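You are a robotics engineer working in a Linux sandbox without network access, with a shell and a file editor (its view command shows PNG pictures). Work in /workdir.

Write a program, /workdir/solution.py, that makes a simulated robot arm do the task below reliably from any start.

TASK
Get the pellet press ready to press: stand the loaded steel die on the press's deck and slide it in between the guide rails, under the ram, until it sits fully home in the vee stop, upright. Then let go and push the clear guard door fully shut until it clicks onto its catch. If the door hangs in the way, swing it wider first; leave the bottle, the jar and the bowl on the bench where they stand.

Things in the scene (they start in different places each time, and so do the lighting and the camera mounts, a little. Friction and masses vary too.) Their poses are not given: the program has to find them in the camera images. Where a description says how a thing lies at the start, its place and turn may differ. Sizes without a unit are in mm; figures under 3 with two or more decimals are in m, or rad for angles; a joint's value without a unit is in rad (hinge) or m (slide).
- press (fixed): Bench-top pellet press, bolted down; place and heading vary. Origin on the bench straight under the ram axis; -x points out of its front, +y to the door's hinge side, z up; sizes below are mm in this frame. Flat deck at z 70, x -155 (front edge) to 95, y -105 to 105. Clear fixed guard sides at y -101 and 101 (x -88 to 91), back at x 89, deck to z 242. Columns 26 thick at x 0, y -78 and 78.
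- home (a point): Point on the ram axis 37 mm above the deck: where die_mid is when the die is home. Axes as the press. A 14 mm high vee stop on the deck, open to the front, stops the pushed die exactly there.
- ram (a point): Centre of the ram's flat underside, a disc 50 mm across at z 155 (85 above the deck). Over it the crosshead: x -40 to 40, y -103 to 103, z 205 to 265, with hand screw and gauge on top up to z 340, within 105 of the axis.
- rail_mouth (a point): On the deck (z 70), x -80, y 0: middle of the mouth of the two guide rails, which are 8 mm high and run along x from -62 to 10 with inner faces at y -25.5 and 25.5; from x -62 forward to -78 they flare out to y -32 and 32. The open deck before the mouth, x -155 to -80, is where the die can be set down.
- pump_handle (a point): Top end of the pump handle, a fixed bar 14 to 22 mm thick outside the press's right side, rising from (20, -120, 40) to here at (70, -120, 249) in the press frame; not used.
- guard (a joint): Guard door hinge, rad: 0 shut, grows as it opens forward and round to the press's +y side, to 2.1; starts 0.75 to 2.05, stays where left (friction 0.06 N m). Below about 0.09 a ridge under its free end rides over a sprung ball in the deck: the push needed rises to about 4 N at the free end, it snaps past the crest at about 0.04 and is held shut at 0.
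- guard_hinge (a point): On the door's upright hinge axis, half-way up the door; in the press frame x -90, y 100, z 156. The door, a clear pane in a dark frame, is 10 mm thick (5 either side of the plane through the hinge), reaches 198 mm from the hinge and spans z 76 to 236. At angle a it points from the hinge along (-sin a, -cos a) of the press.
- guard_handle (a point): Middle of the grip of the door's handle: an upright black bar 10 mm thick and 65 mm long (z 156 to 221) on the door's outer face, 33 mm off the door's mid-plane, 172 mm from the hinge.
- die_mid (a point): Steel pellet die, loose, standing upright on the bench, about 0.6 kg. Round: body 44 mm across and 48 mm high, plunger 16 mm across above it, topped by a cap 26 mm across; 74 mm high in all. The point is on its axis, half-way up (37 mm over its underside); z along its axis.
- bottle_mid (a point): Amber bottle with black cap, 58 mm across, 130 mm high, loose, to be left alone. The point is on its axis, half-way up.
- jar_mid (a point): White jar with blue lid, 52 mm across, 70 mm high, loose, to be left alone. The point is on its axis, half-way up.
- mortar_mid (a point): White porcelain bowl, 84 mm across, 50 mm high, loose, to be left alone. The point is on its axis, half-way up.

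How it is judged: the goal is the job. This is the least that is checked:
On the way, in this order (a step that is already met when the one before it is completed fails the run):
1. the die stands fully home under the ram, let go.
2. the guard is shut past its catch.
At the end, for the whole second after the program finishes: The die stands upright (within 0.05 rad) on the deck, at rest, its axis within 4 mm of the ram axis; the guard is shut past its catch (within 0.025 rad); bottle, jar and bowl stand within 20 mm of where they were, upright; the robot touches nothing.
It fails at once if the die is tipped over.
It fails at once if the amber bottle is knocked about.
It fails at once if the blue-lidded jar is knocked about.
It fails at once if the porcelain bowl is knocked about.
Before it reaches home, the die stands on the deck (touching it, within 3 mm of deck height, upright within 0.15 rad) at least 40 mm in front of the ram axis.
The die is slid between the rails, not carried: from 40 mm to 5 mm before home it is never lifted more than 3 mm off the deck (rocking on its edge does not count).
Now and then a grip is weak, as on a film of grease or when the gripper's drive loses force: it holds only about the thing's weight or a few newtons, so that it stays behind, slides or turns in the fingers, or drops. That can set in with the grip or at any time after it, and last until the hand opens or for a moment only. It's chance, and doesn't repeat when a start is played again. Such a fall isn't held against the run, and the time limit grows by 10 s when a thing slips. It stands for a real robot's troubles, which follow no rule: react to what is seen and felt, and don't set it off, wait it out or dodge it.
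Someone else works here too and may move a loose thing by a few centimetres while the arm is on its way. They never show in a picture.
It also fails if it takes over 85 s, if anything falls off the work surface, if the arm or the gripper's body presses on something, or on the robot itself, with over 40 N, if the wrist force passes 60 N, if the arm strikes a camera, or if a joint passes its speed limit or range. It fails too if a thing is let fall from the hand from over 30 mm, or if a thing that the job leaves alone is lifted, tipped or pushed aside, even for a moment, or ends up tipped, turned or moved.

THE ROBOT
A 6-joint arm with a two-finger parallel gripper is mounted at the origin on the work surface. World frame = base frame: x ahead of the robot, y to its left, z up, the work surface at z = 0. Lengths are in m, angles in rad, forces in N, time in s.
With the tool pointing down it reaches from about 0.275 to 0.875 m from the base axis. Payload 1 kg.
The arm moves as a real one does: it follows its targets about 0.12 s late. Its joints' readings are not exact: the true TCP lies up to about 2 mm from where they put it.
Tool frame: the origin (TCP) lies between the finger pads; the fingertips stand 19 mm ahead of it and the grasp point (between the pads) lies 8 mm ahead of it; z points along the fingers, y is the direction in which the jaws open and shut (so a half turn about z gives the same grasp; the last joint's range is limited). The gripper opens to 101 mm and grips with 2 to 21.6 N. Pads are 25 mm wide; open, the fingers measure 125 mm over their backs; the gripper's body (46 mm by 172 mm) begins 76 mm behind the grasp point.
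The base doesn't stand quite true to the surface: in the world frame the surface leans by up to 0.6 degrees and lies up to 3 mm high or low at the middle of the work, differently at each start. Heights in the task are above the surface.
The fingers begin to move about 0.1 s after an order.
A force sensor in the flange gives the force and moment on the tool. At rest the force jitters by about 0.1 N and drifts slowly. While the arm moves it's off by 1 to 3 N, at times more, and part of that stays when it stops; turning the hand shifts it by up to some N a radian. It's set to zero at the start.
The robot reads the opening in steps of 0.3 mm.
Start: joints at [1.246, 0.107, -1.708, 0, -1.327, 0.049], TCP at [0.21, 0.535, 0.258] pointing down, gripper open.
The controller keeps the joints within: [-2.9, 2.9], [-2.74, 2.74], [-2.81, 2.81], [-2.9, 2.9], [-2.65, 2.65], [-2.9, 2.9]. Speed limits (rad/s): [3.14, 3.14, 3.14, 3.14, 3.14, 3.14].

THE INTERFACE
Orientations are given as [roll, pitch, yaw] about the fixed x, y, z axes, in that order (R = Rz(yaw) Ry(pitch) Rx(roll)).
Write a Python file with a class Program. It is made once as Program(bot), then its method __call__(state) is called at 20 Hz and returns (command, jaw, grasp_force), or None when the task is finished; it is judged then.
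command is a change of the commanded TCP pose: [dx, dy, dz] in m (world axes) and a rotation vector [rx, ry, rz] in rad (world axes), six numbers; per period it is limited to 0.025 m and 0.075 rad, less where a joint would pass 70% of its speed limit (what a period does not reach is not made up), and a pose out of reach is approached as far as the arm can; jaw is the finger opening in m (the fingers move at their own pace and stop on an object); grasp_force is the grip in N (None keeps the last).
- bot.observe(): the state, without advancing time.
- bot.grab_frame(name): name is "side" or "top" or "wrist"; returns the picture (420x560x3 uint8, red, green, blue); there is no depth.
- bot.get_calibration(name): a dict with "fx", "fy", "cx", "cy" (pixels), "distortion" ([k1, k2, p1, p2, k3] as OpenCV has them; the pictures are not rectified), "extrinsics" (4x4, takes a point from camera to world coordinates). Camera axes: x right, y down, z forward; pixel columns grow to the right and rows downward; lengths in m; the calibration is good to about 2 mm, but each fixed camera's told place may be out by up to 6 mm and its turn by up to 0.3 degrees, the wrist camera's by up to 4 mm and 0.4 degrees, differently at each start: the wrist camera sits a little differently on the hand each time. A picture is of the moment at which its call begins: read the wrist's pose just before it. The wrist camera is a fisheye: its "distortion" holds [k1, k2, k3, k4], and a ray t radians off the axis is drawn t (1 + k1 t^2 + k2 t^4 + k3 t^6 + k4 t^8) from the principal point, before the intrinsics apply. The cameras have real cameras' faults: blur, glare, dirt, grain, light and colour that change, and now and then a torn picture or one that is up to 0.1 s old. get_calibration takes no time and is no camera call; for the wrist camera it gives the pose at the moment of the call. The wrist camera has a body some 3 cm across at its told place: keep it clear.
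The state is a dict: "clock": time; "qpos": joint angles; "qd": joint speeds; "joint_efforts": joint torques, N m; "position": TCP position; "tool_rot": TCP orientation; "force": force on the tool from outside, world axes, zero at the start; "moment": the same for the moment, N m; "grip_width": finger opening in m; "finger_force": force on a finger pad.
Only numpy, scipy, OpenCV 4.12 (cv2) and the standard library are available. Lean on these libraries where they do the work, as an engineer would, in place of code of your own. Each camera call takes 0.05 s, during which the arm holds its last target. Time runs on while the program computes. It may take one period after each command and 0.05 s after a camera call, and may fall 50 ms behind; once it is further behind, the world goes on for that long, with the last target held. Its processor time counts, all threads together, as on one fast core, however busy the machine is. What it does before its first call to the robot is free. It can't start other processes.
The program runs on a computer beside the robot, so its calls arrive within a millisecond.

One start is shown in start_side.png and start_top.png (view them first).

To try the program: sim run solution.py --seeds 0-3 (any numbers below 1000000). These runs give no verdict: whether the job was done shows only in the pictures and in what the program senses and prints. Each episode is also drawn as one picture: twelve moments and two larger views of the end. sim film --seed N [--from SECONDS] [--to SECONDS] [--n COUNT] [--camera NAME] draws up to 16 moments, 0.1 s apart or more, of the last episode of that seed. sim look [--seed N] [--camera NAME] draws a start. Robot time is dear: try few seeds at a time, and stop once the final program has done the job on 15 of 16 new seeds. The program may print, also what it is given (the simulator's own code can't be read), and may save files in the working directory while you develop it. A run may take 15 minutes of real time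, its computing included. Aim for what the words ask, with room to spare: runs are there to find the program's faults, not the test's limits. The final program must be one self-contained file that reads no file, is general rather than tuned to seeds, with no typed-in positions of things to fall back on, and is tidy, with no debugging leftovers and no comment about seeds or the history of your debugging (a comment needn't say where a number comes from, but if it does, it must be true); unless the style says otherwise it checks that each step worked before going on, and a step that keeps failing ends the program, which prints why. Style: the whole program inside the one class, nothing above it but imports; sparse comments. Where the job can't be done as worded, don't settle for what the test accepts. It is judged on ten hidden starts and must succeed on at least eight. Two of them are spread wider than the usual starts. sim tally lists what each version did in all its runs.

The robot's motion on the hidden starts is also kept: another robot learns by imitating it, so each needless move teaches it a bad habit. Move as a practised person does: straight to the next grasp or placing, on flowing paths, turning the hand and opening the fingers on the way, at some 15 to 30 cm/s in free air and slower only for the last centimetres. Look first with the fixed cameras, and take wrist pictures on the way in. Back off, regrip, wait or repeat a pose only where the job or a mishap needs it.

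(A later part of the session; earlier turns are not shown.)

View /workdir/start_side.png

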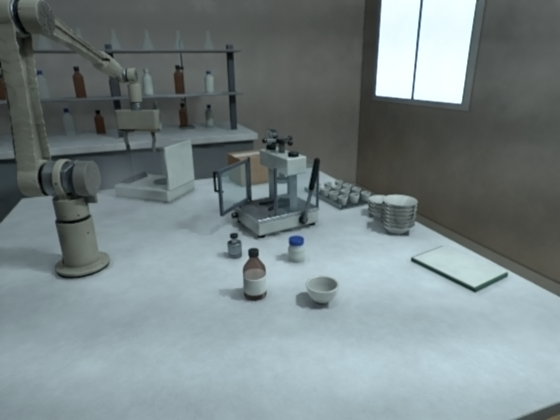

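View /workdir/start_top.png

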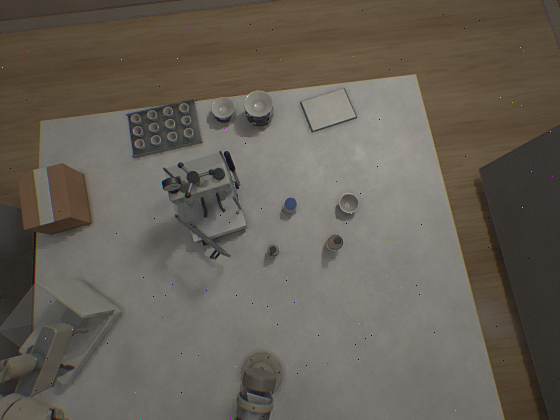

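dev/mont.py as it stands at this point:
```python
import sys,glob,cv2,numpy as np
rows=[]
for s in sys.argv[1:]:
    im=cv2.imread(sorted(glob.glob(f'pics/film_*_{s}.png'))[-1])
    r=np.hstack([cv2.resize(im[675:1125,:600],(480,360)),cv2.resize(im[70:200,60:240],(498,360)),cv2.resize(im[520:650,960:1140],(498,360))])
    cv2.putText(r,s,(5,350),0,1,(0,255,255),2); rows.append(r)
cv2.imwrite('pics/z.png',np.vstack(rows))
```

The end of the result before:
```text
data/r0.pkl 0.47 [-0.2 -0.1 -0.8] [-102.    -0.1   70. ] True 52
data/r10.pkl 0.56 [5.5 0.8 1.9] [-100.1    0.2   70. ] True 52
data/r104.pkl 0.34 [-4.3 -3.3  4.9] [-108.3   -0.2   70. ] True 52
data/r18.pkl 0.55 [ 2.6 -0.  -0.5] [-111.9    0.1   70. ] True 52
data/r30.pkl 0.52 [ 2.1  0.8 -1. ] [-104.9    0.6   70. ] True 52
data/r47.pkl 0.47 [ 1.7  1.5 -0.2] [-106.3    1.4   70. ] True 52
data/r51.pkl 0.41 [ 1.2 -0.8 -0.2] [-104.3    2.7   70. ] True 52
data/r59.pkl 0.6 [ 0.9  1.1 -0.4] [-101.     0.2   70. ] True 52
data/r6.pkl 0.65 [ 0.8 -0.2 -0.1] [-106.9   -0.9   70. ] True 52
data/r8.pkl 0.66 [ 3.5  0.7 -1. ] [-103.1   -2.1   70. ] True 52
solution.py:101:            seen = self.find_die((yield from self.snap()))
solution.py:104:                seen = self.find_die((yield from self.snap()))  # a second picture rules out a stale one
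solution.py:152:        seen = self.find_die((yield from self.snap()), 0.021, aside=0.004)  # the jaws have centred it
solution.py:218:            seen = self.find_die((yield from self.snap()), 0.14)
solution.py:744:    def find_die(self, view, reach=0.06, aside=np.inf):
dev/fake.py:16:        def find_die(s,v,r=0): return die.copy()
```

```bash
cd /workdir && md5sum solution.py && sim run solution.py --seeds 200-207 | sed 's/(forces smoothed.*limit)//' | tee -a data/final2.txt; python3 dev/mont.py 200 201 202 203 && cp pics/z.png pics/z1.png && python3 dev/mont.py 204 205 206 207
```

View /workdir/pics/z1.png

View /workdir/pics/z.png

```text
b591b605ed1bf424e2a57364fa851e34  solution.py
seed 200: ran (19.22 s, 0.22 s of it while the program computed)
  peaks : {'wrist_N': 15.77, 'joint_speed': 0.47}
seed 201: ran (19.13 s, 0.28 s of it while the program computed)
  peaks : {'wrist_N': 14.57, 'joint_speed': 0.47}
seed 202: ran (19.83 s, 0.23 s of it while the program computed)
  peaks : {'wrist_N': 12.42, 'joint_speed': 0.4}
seed 203: ran (20.82 s, 0.22 s of it while the program computed)
  peaks : {'wrist_N': 14.1, 'joint_speed': 0.31}; upsets: ['die was moved 23 mm at 5.8 s']
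seed 204: ran (20.22 s, 0.23 s of it while the program computed)
  peaks : {'wrist_N': 13.41, 'joint_speed': 0.47}
seed 205: ran (21.6 s, 0.2 s of it while the program computed)
  peaks : {'wrist_N': 11.46, 'joint_speed': 0.28}; upsets: ['die was moved 21 mm at 5.7 s']
seed 206: ran (17.52 s, 0.17 s of it while the program computed)
  peaks : {'wrist_N': 14.69, 'joint_speed': 0.3}; upsets: ['die was moved 22 mm at 3.4 s']
seed 207: ran (19.55 s, 0.25 s of it while the program computed)
  peaks : {'wrist_N': 13.59, 'joint_speed': 0.38}; upsets: ['die was moved 16 mm at 3.6 s']
seed 200 drawn, picture: /workdir/pics/film_108_200.png
seed 201 drawn, picture: /workdir/pics/film_108_201.png
seed 202 drawn, picture: /workdir/pics/film_108_202.png
seed 203 drawn, picture: /workdir/pics/film_108_203.png
seed 204 drawn, picture: /workdir/pics/film_108_204.png
seed 205 drawn, picture: /workdir/pics/film_108_205.png
seed 206 drawn, picture: /workdir/pics/film_108_206.png
seed 207 drawn, picture: /workdir/pics/film_108_207.png
8 run
```

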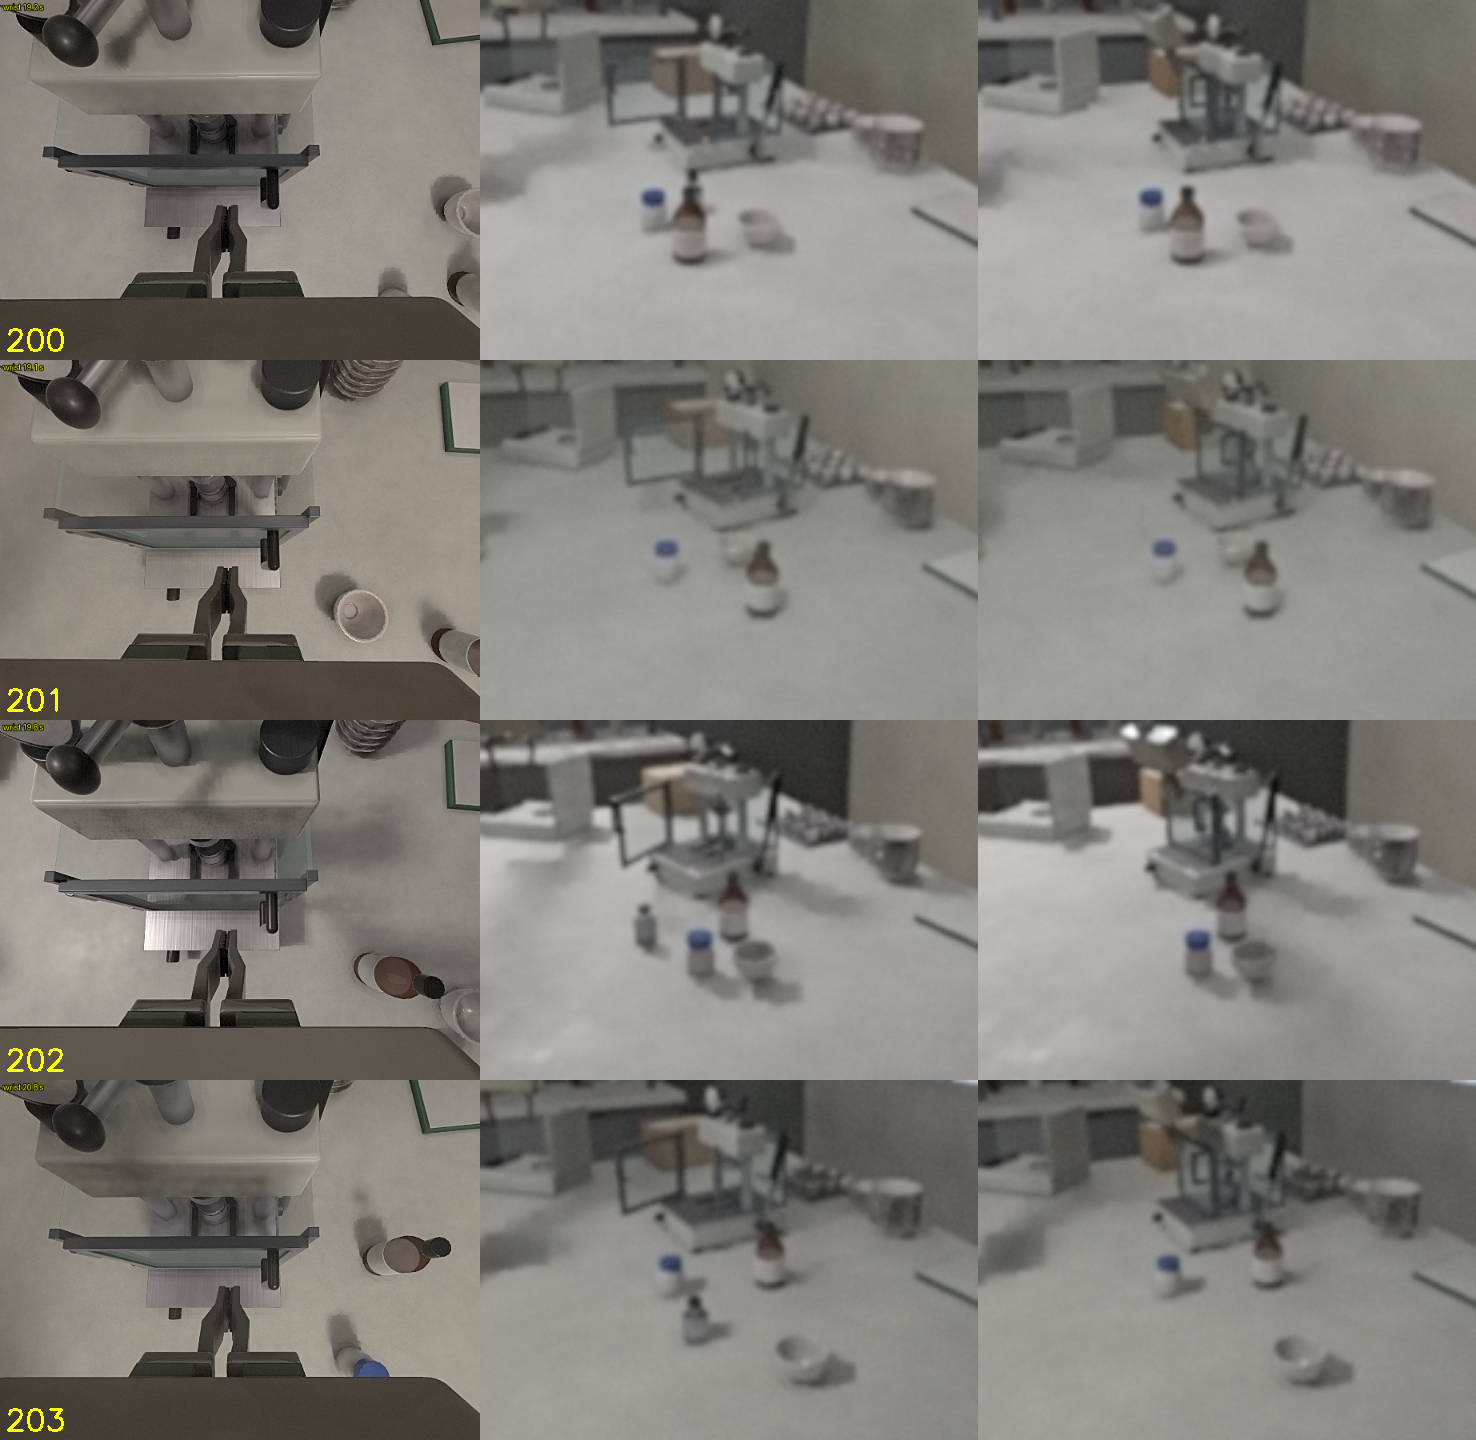

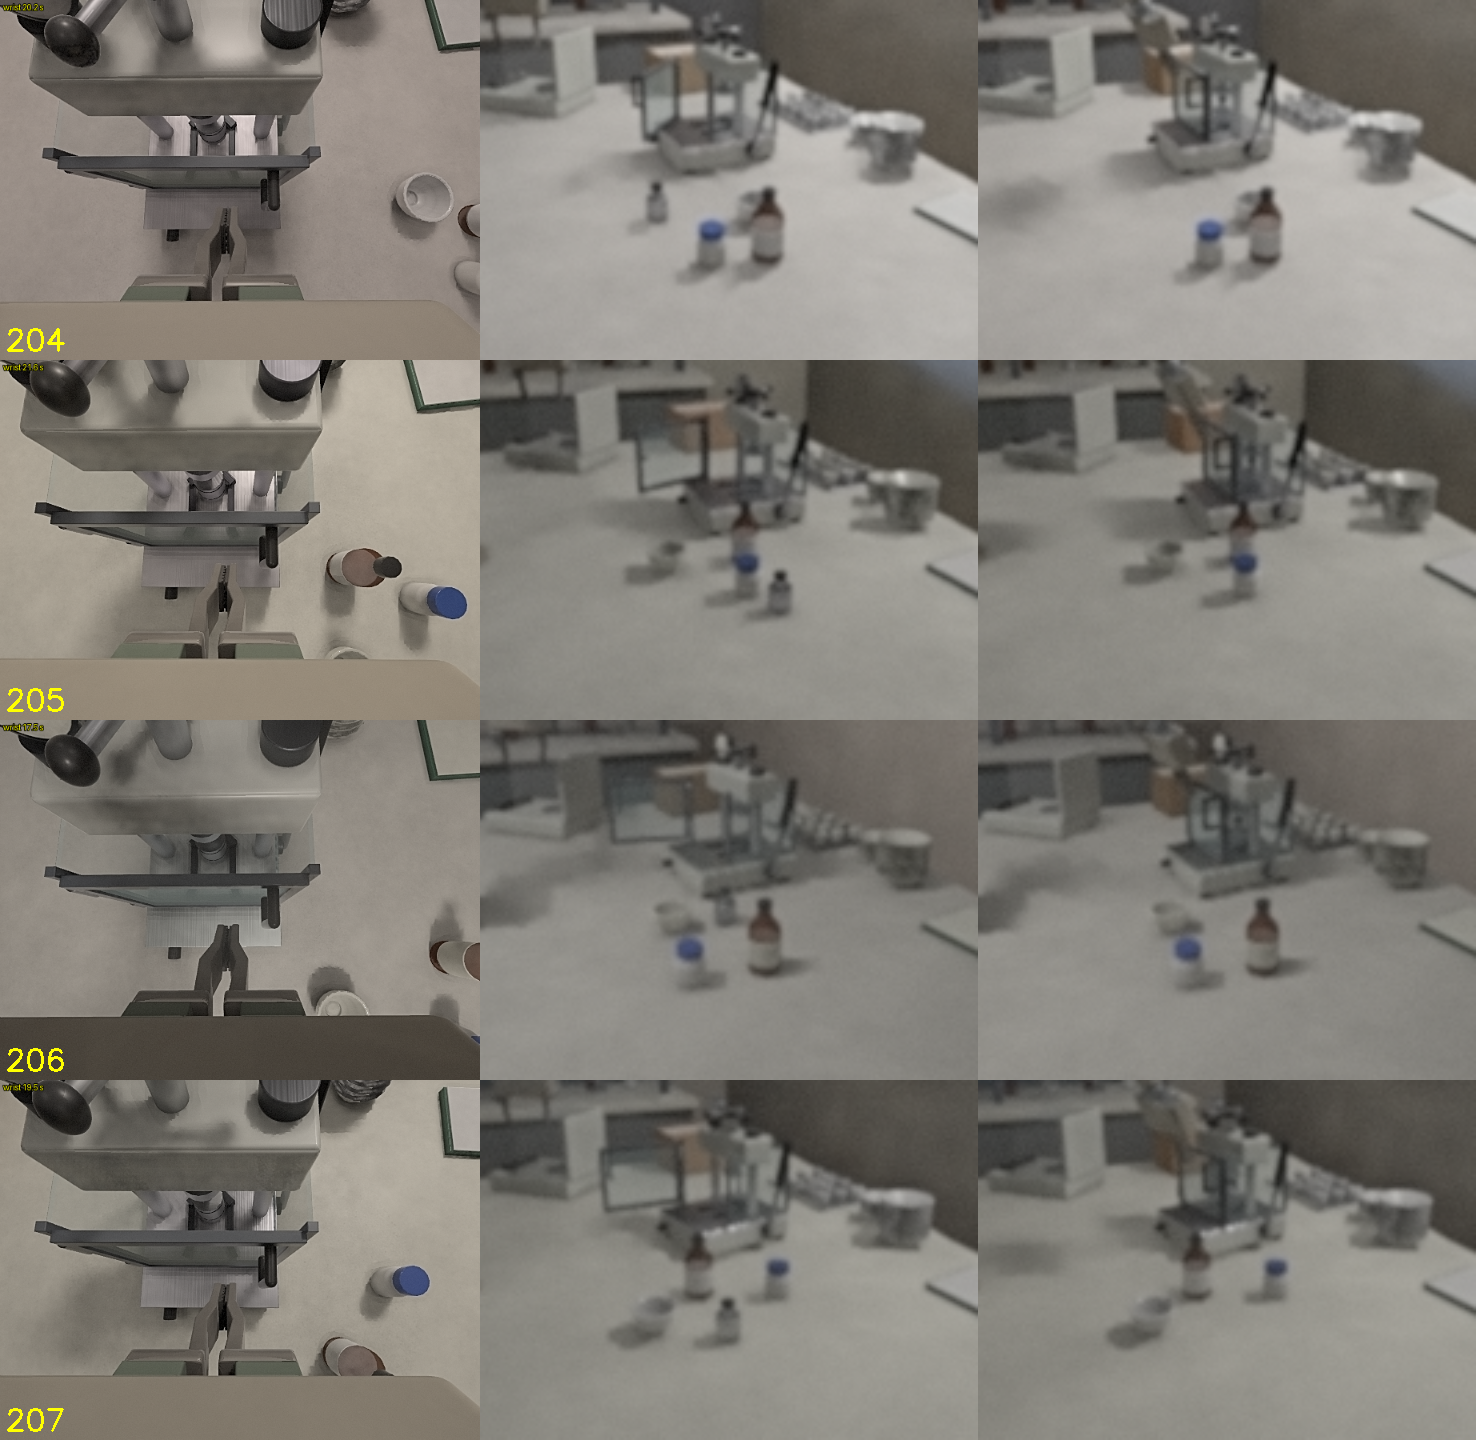

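```bash
cd /workdir && sim run solution.py --seeds 208-215 | sed 's/(forces smoothed.*limit)//' | tee -a data/final2.txt; python3 dev/mont.py 208 209 210 211 && cp pics/z.png pics/z1.png && python3 dev/mont.py 212 213 214 215
```

View /workdir/pics/z1.png

View /workdir/pics/z.png

```text
seed 208: ran (18.82 s, 0.27 s of it while the program computed)
  peaks : {'wrist_N': 12.82, 'joint_speed': 0.44}
seed 209: ran (21.5 s, 0.2 s of it while the program computed)
  peaks : {'wrist_N': 14.79, 'joint_speed': 0.64}
seed 210: ran (22.51 s, 0.26 s of it while the program computed)
  peaks : {'wrist_N': 13.86, 'joint_speed': 0.46}; upsets: ['die was moved 23 mm at 6.4 s']
seed 211: ran (21.77 s, 0.28 s of it while the program computed)
  peaks : {'wrist_N': 14.71, 'joint_speed': 0.57}; upsets: ['die was moved 22 mm at 5.6 s']
seed 212: ran (19.88 s, 0.23 s of it while the program computed)
  peaks : {'wrist_N': 13.35, 'joint_speed': 0.37}
seed 213: ran (20.31 s, 0.21 s of it while the program computed)
  peaks : {'wrist_N': 12.68, 'joint_speed': 0.31}
seed 214: ran (24.12 s, 0.23 s of it while the program computed)
  peaks : {'wrist_N': 12.2, 'joint_speed': 0.5}; upsets: ['die was moved 24 mm at 5.1 s']
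seed 215: ran (19.54 s, 0.19 s of it while the program computed)
  peaks : {'wrist_N': 12.54, 'joint_speed': 0.38}; upsets: ['die was moved 25 mm at 5.1 s']
seed 208 drawn, picture: /workdir/pics/film_116_208.png
seed 209 drawn, picture: /workdir/pics/film_116_209.png
seed 210 drawn, picture: /workdir/pics/film_116_210.png
seed 211 drawn, picture: /workdir/pics/film_116_211.png
seed 212 drawn, picture: /workdir/pics/film_116_212.png
seed 213 drawn, picture: /workdir/pics/film_116_213.png
seed 214 drawn, picture: /workdir/pics/film_116_214.png
seed 215 drawn, picture: /workdir/pics/film_116_215.png
8 run
```

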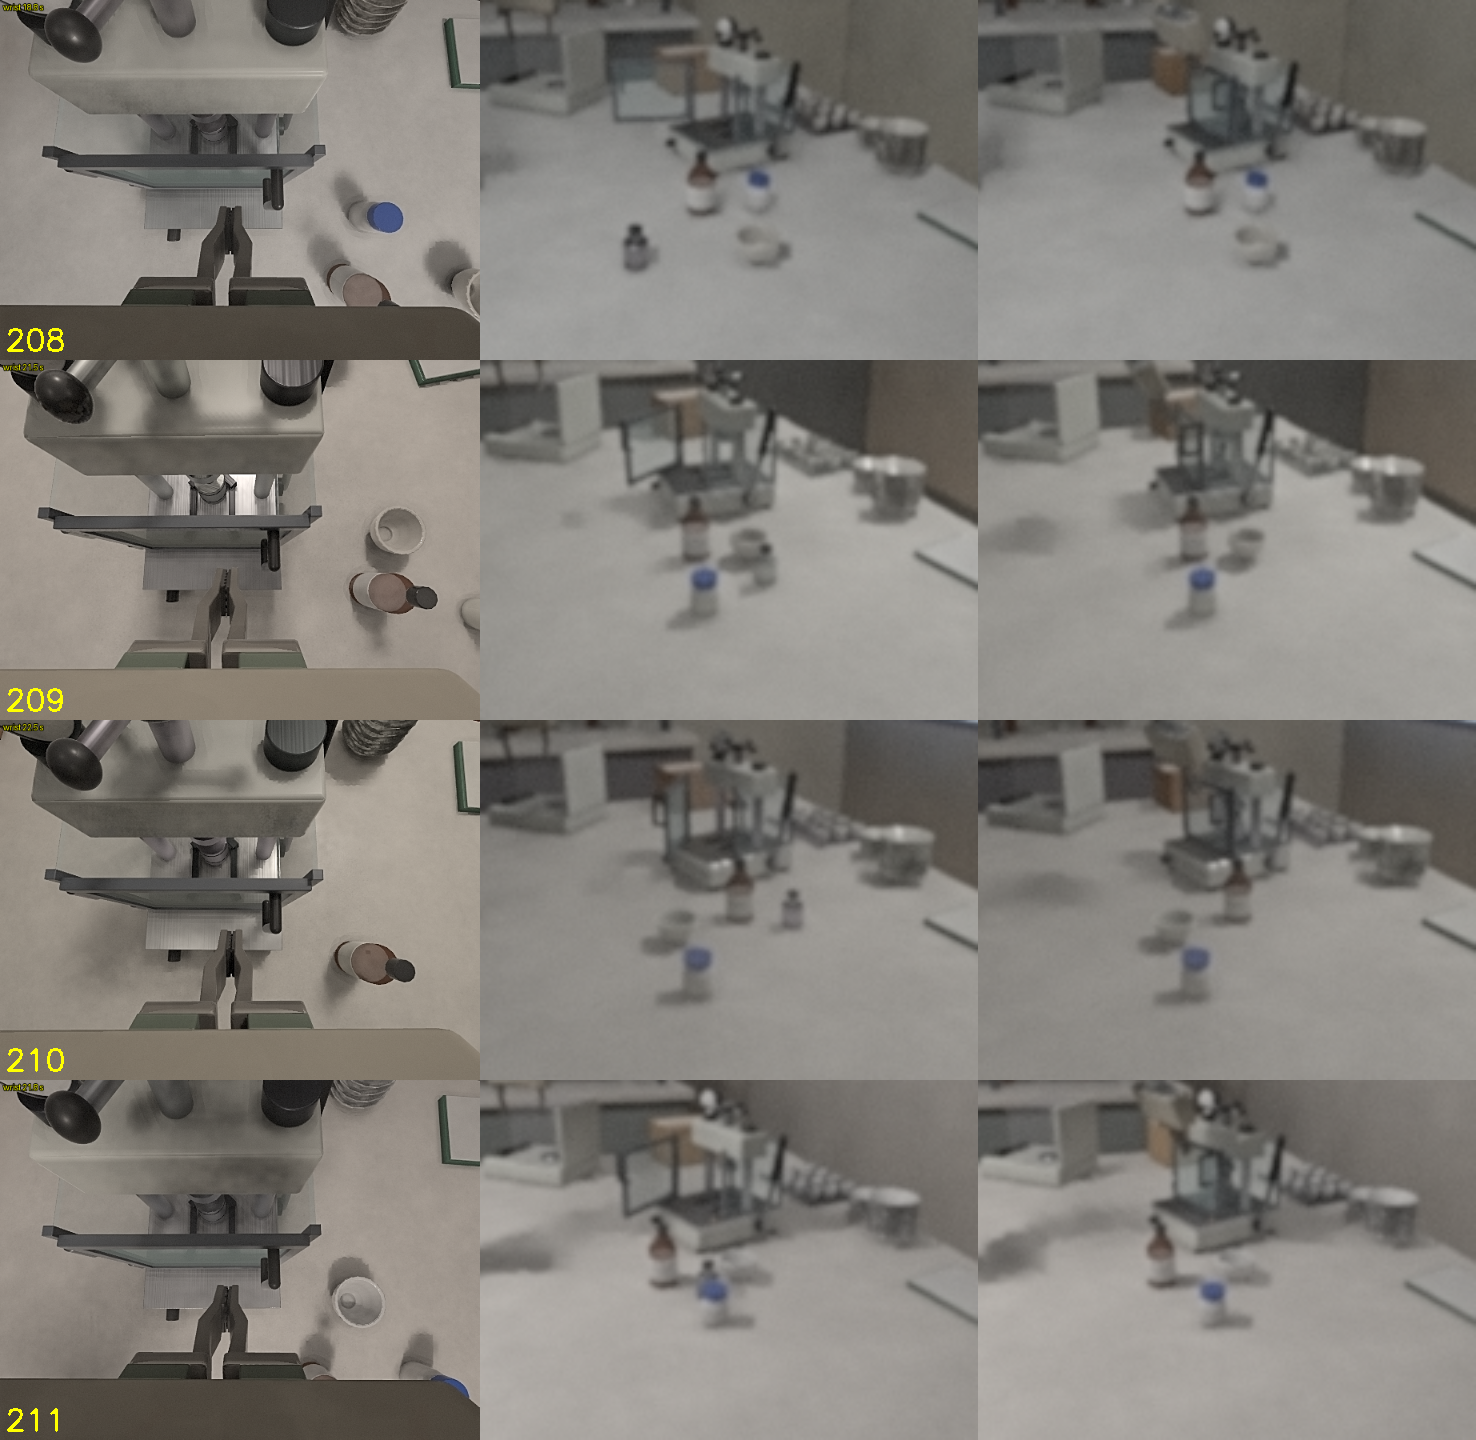

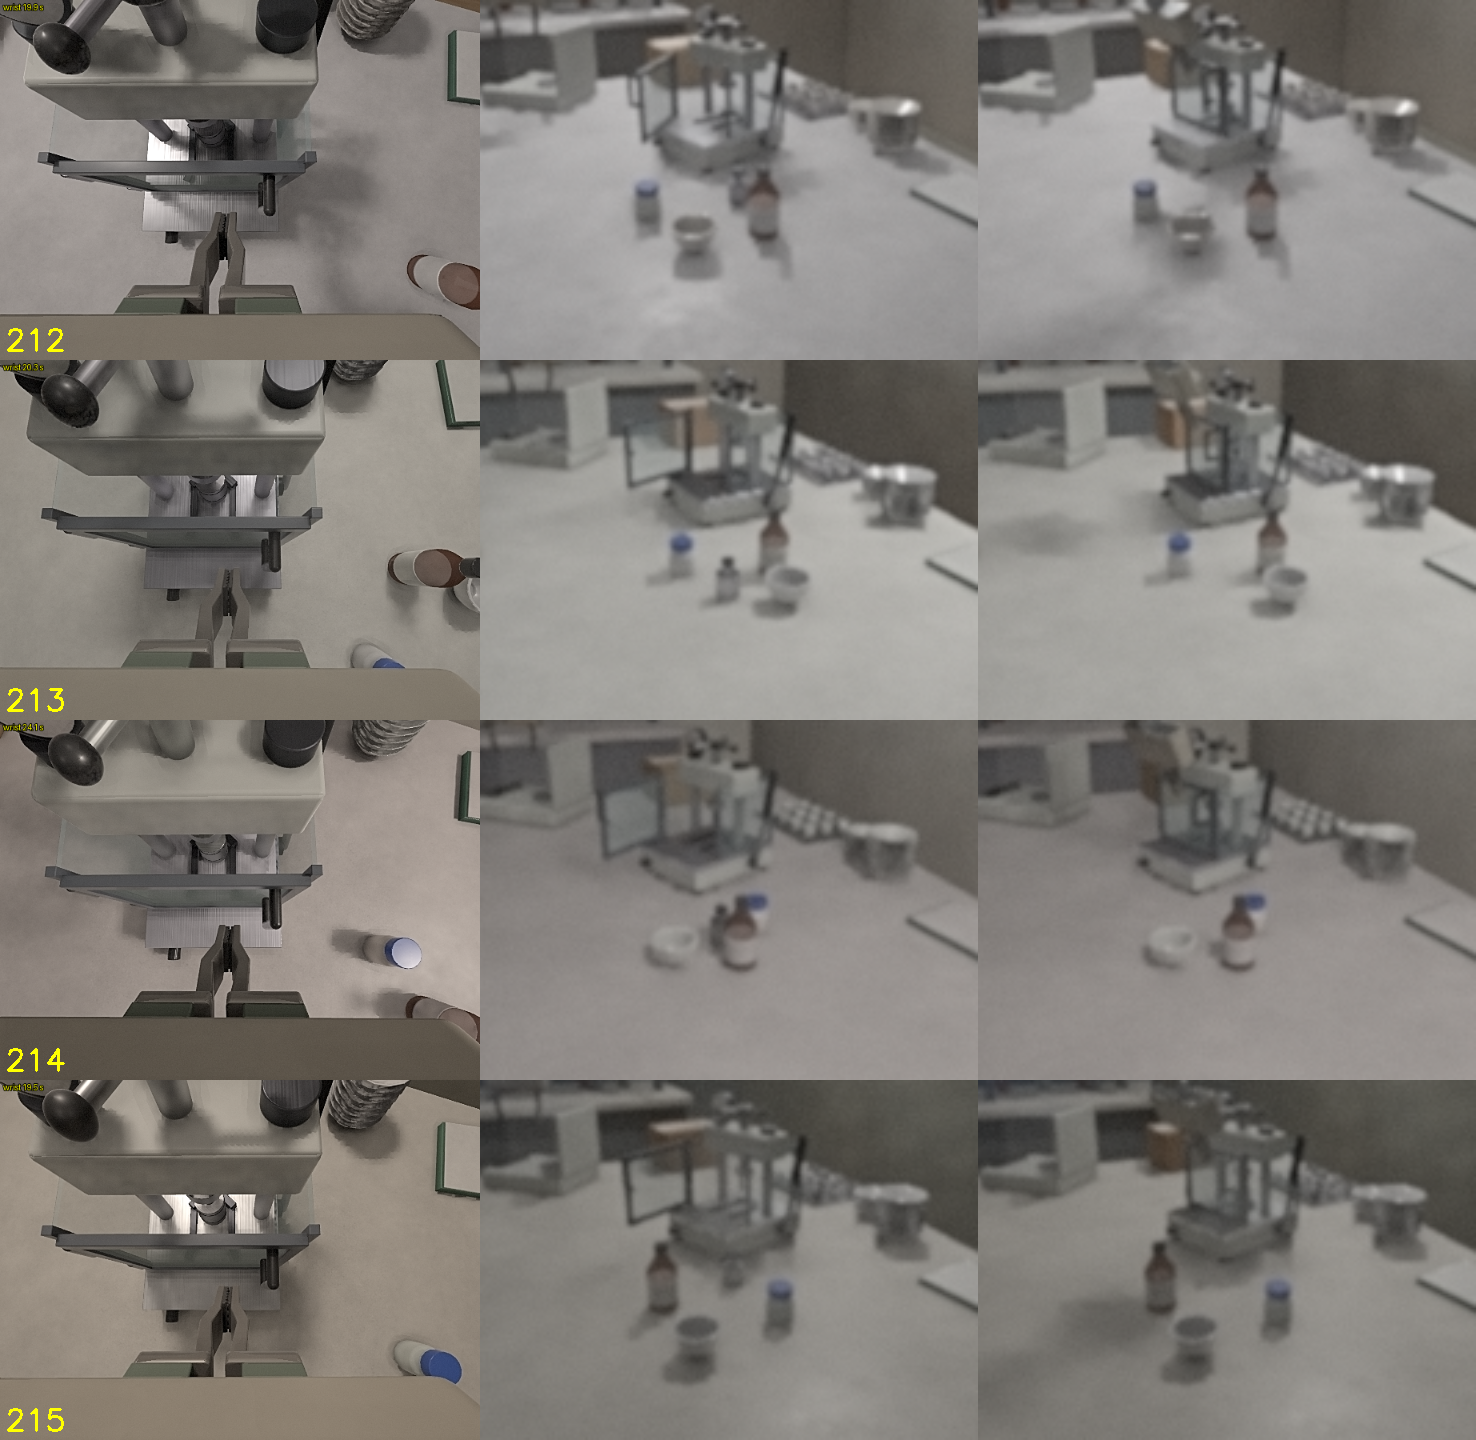

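```bash
cd /workdir && sim film --seed 214 --from 4.5 --to 14 --n 16 --camera wrist; sim tally | tail -40; md5sum solution.py; head -9 solution.py; grep -n "#" solution.py
```

```text
picture: /workdir/pics/part_1_214.png
versions 1-6: 66 runs
version 7, dev/logged.py: 4 runs, on seeds 11-14; peak wrist force 29 N, highest fall 0 mm, largest shift of a thing to be left alone 0 mm
version 8, dev/logged.py: 8 runs, on seeds 2-5,7,9,18,23; peak wrist force 15 N, highest fall 0 mm, largest shift of a thing to be left alone 0 mm
version 9, dev/logged.py: 1 runs, on seeds 6; peak wrist force 8 N, highest fall 35 mm, largest shift of a thing to be left alone 0 mm
version 10, dev/logged.py: 1 runs, on seeds 6; peak wrist force 13 N, highest fall 0 mm, largest shift of a thing to be left alone 0 mm
version 11, dev/logged.py: 1 runs, on seeds 8; peak wrist force 14 N, highest fall 0 mm, largest shift of a thing to be left alone 0 mm
version 12, dev/logged.py: 1 runs, on seeds 0; peak wrist force 13 N, highest fall 0 mm, largest shift of a thing to be left alone 0 mm
version 13, dev/logged.py: 5 runs, on seeds 18,30,47,51,59; peak wrist force 15 N, highest fall 0 mm, largest shift of a thing to be left alone 0 mm
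version 14, dev/logged.py: 1 runs, on seeds 6; peak wrist force 13 N, highest fall 0 mm, largest shift of a thing to be left alone 0 mm
version 15, dev/logged.py: 1 runs, on seeds 10; peak wrist force 15 N, highest fall 0 mm, largest shift of a thing to be left alone 0 mm
version 16, solution.py: 10 runs, on seeds 100-109; peak wrist force 14 N, highest fall 0 mm, largest shift of a thing to be left alone 0 mm
version 17, dev/logged.py: 1 runs, on seeds 104; peak wrist force 13 N, highest fall 0 mm, largest shift of a thing to be left alone 0 mm
version 18, solution.py as it stands: 16 runs, on seeds 200-215; peak wrist force 16 N, highest fall 0 mm, largest shift of a thing to be left alone 0 mm
b591b605ed1bf424e2a57364fa851e34  solution.py
import itertools
from collections import deque

import cv2
import numpy as np
from scipy import optimize
from scipy.spatial.transform import Rotation


59:    # The job
104:                seen = self.find_die((yield from self.snap()))  # a second picture rules out a stale one
113:                self.things = {name: place + shift for name, place in self.things.items()}  # the top camera's error
123:        spot = (min(-0.108, -0.078 - camera_lead), 0.0, 0.0)  # keeps the camera off the crosshead
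152:        seen = self.find_die((yield from self.snap()), 0.021, aside=0.004)  # the jaws have centred it
303:    # Frames
354:    # Arm control
448:    # Planning
454:        balls = [(x, s * (half + 6), z, 7) for s in (-1, 1) for x, z in finger]  # place in the tool frame, radius
468:        # Upright prisms with rounded corners: centre, yaw, half sizes, corner radius, height.
539:    # Pictures
545:        image = np.clip(image, cv2.erode(image, around), cv2.dilate(image, around))  # drops dead pixels
596:    # Fixed cameras
701:    # Wrist camera
738:        darker = np.array([[0.6], [0.0], [0.0]])  # the cap is black, but the steel may shine
```

View /workdir/pics/part_1_214.png

```bash
cd /workdir && sim tally --help 2>&1 | head; sim tally | head -5
```

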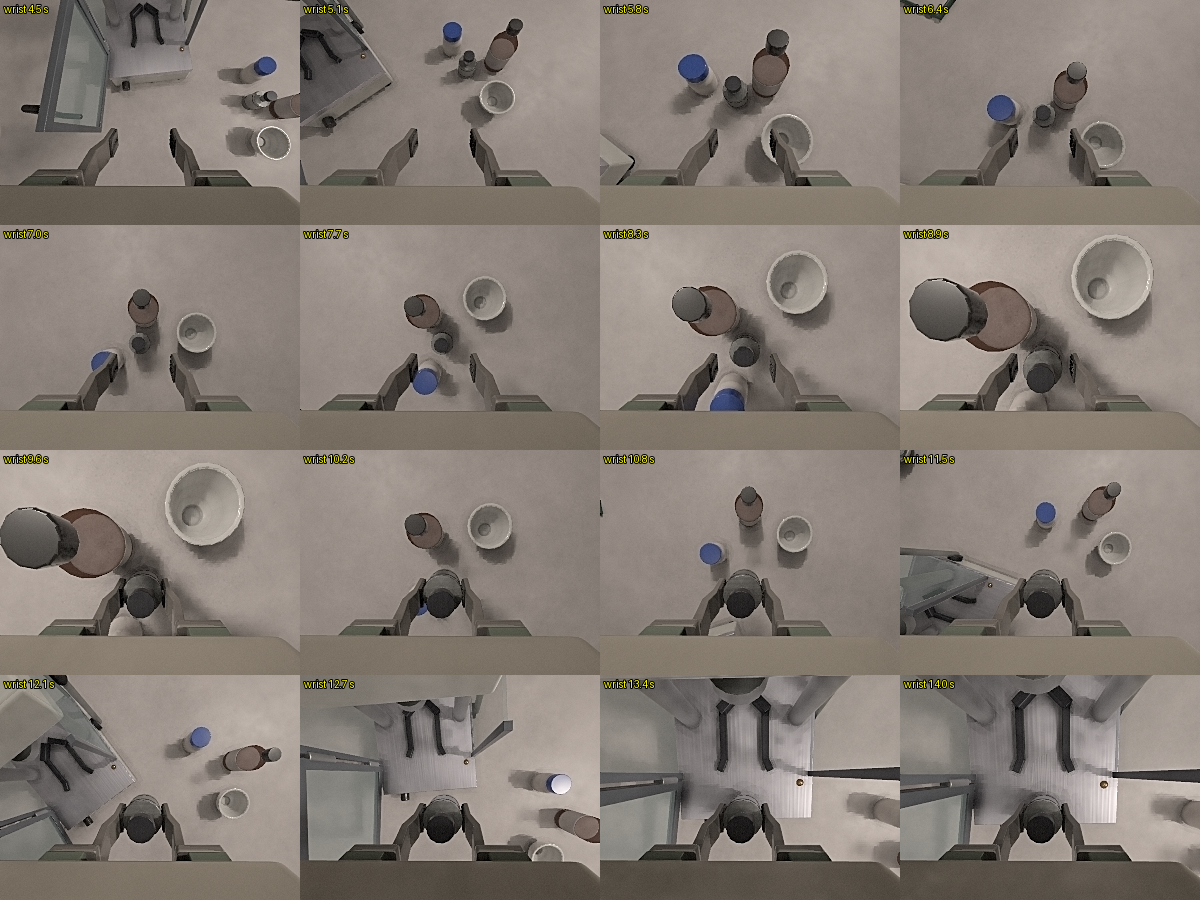

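```text
usage: sim tally [-h] [program]

positional arguments:
  program

options:
  -h, --help  show this help message and exit
versions 1-6: 66 runs
version 7, dev/logged.py: 4 runs, on seeds 11-14; peak wrist force 29 N, highest fall 0 mm, largest shift of a thing to be left alone 0 mm
version 8, dev/logged.py: 8 runs, on seeds 2-5,7,9,18,23; peak wrist force 15 N, highest fall 0 mm, largest shift of a thing to be left alone 0 mm
version 9, dev/logged.py: 1 runs, on seeds 6; peak wrist force 8 N, highest fall 35 mm, largest shift of a thing to be left alone 0 mm
version 10, dev/logged.py: 1 runs, on seeds 6; peak wrist force 13 N, highest fall 0 mm, largest shift of a thing to be left alone 0 mm
```

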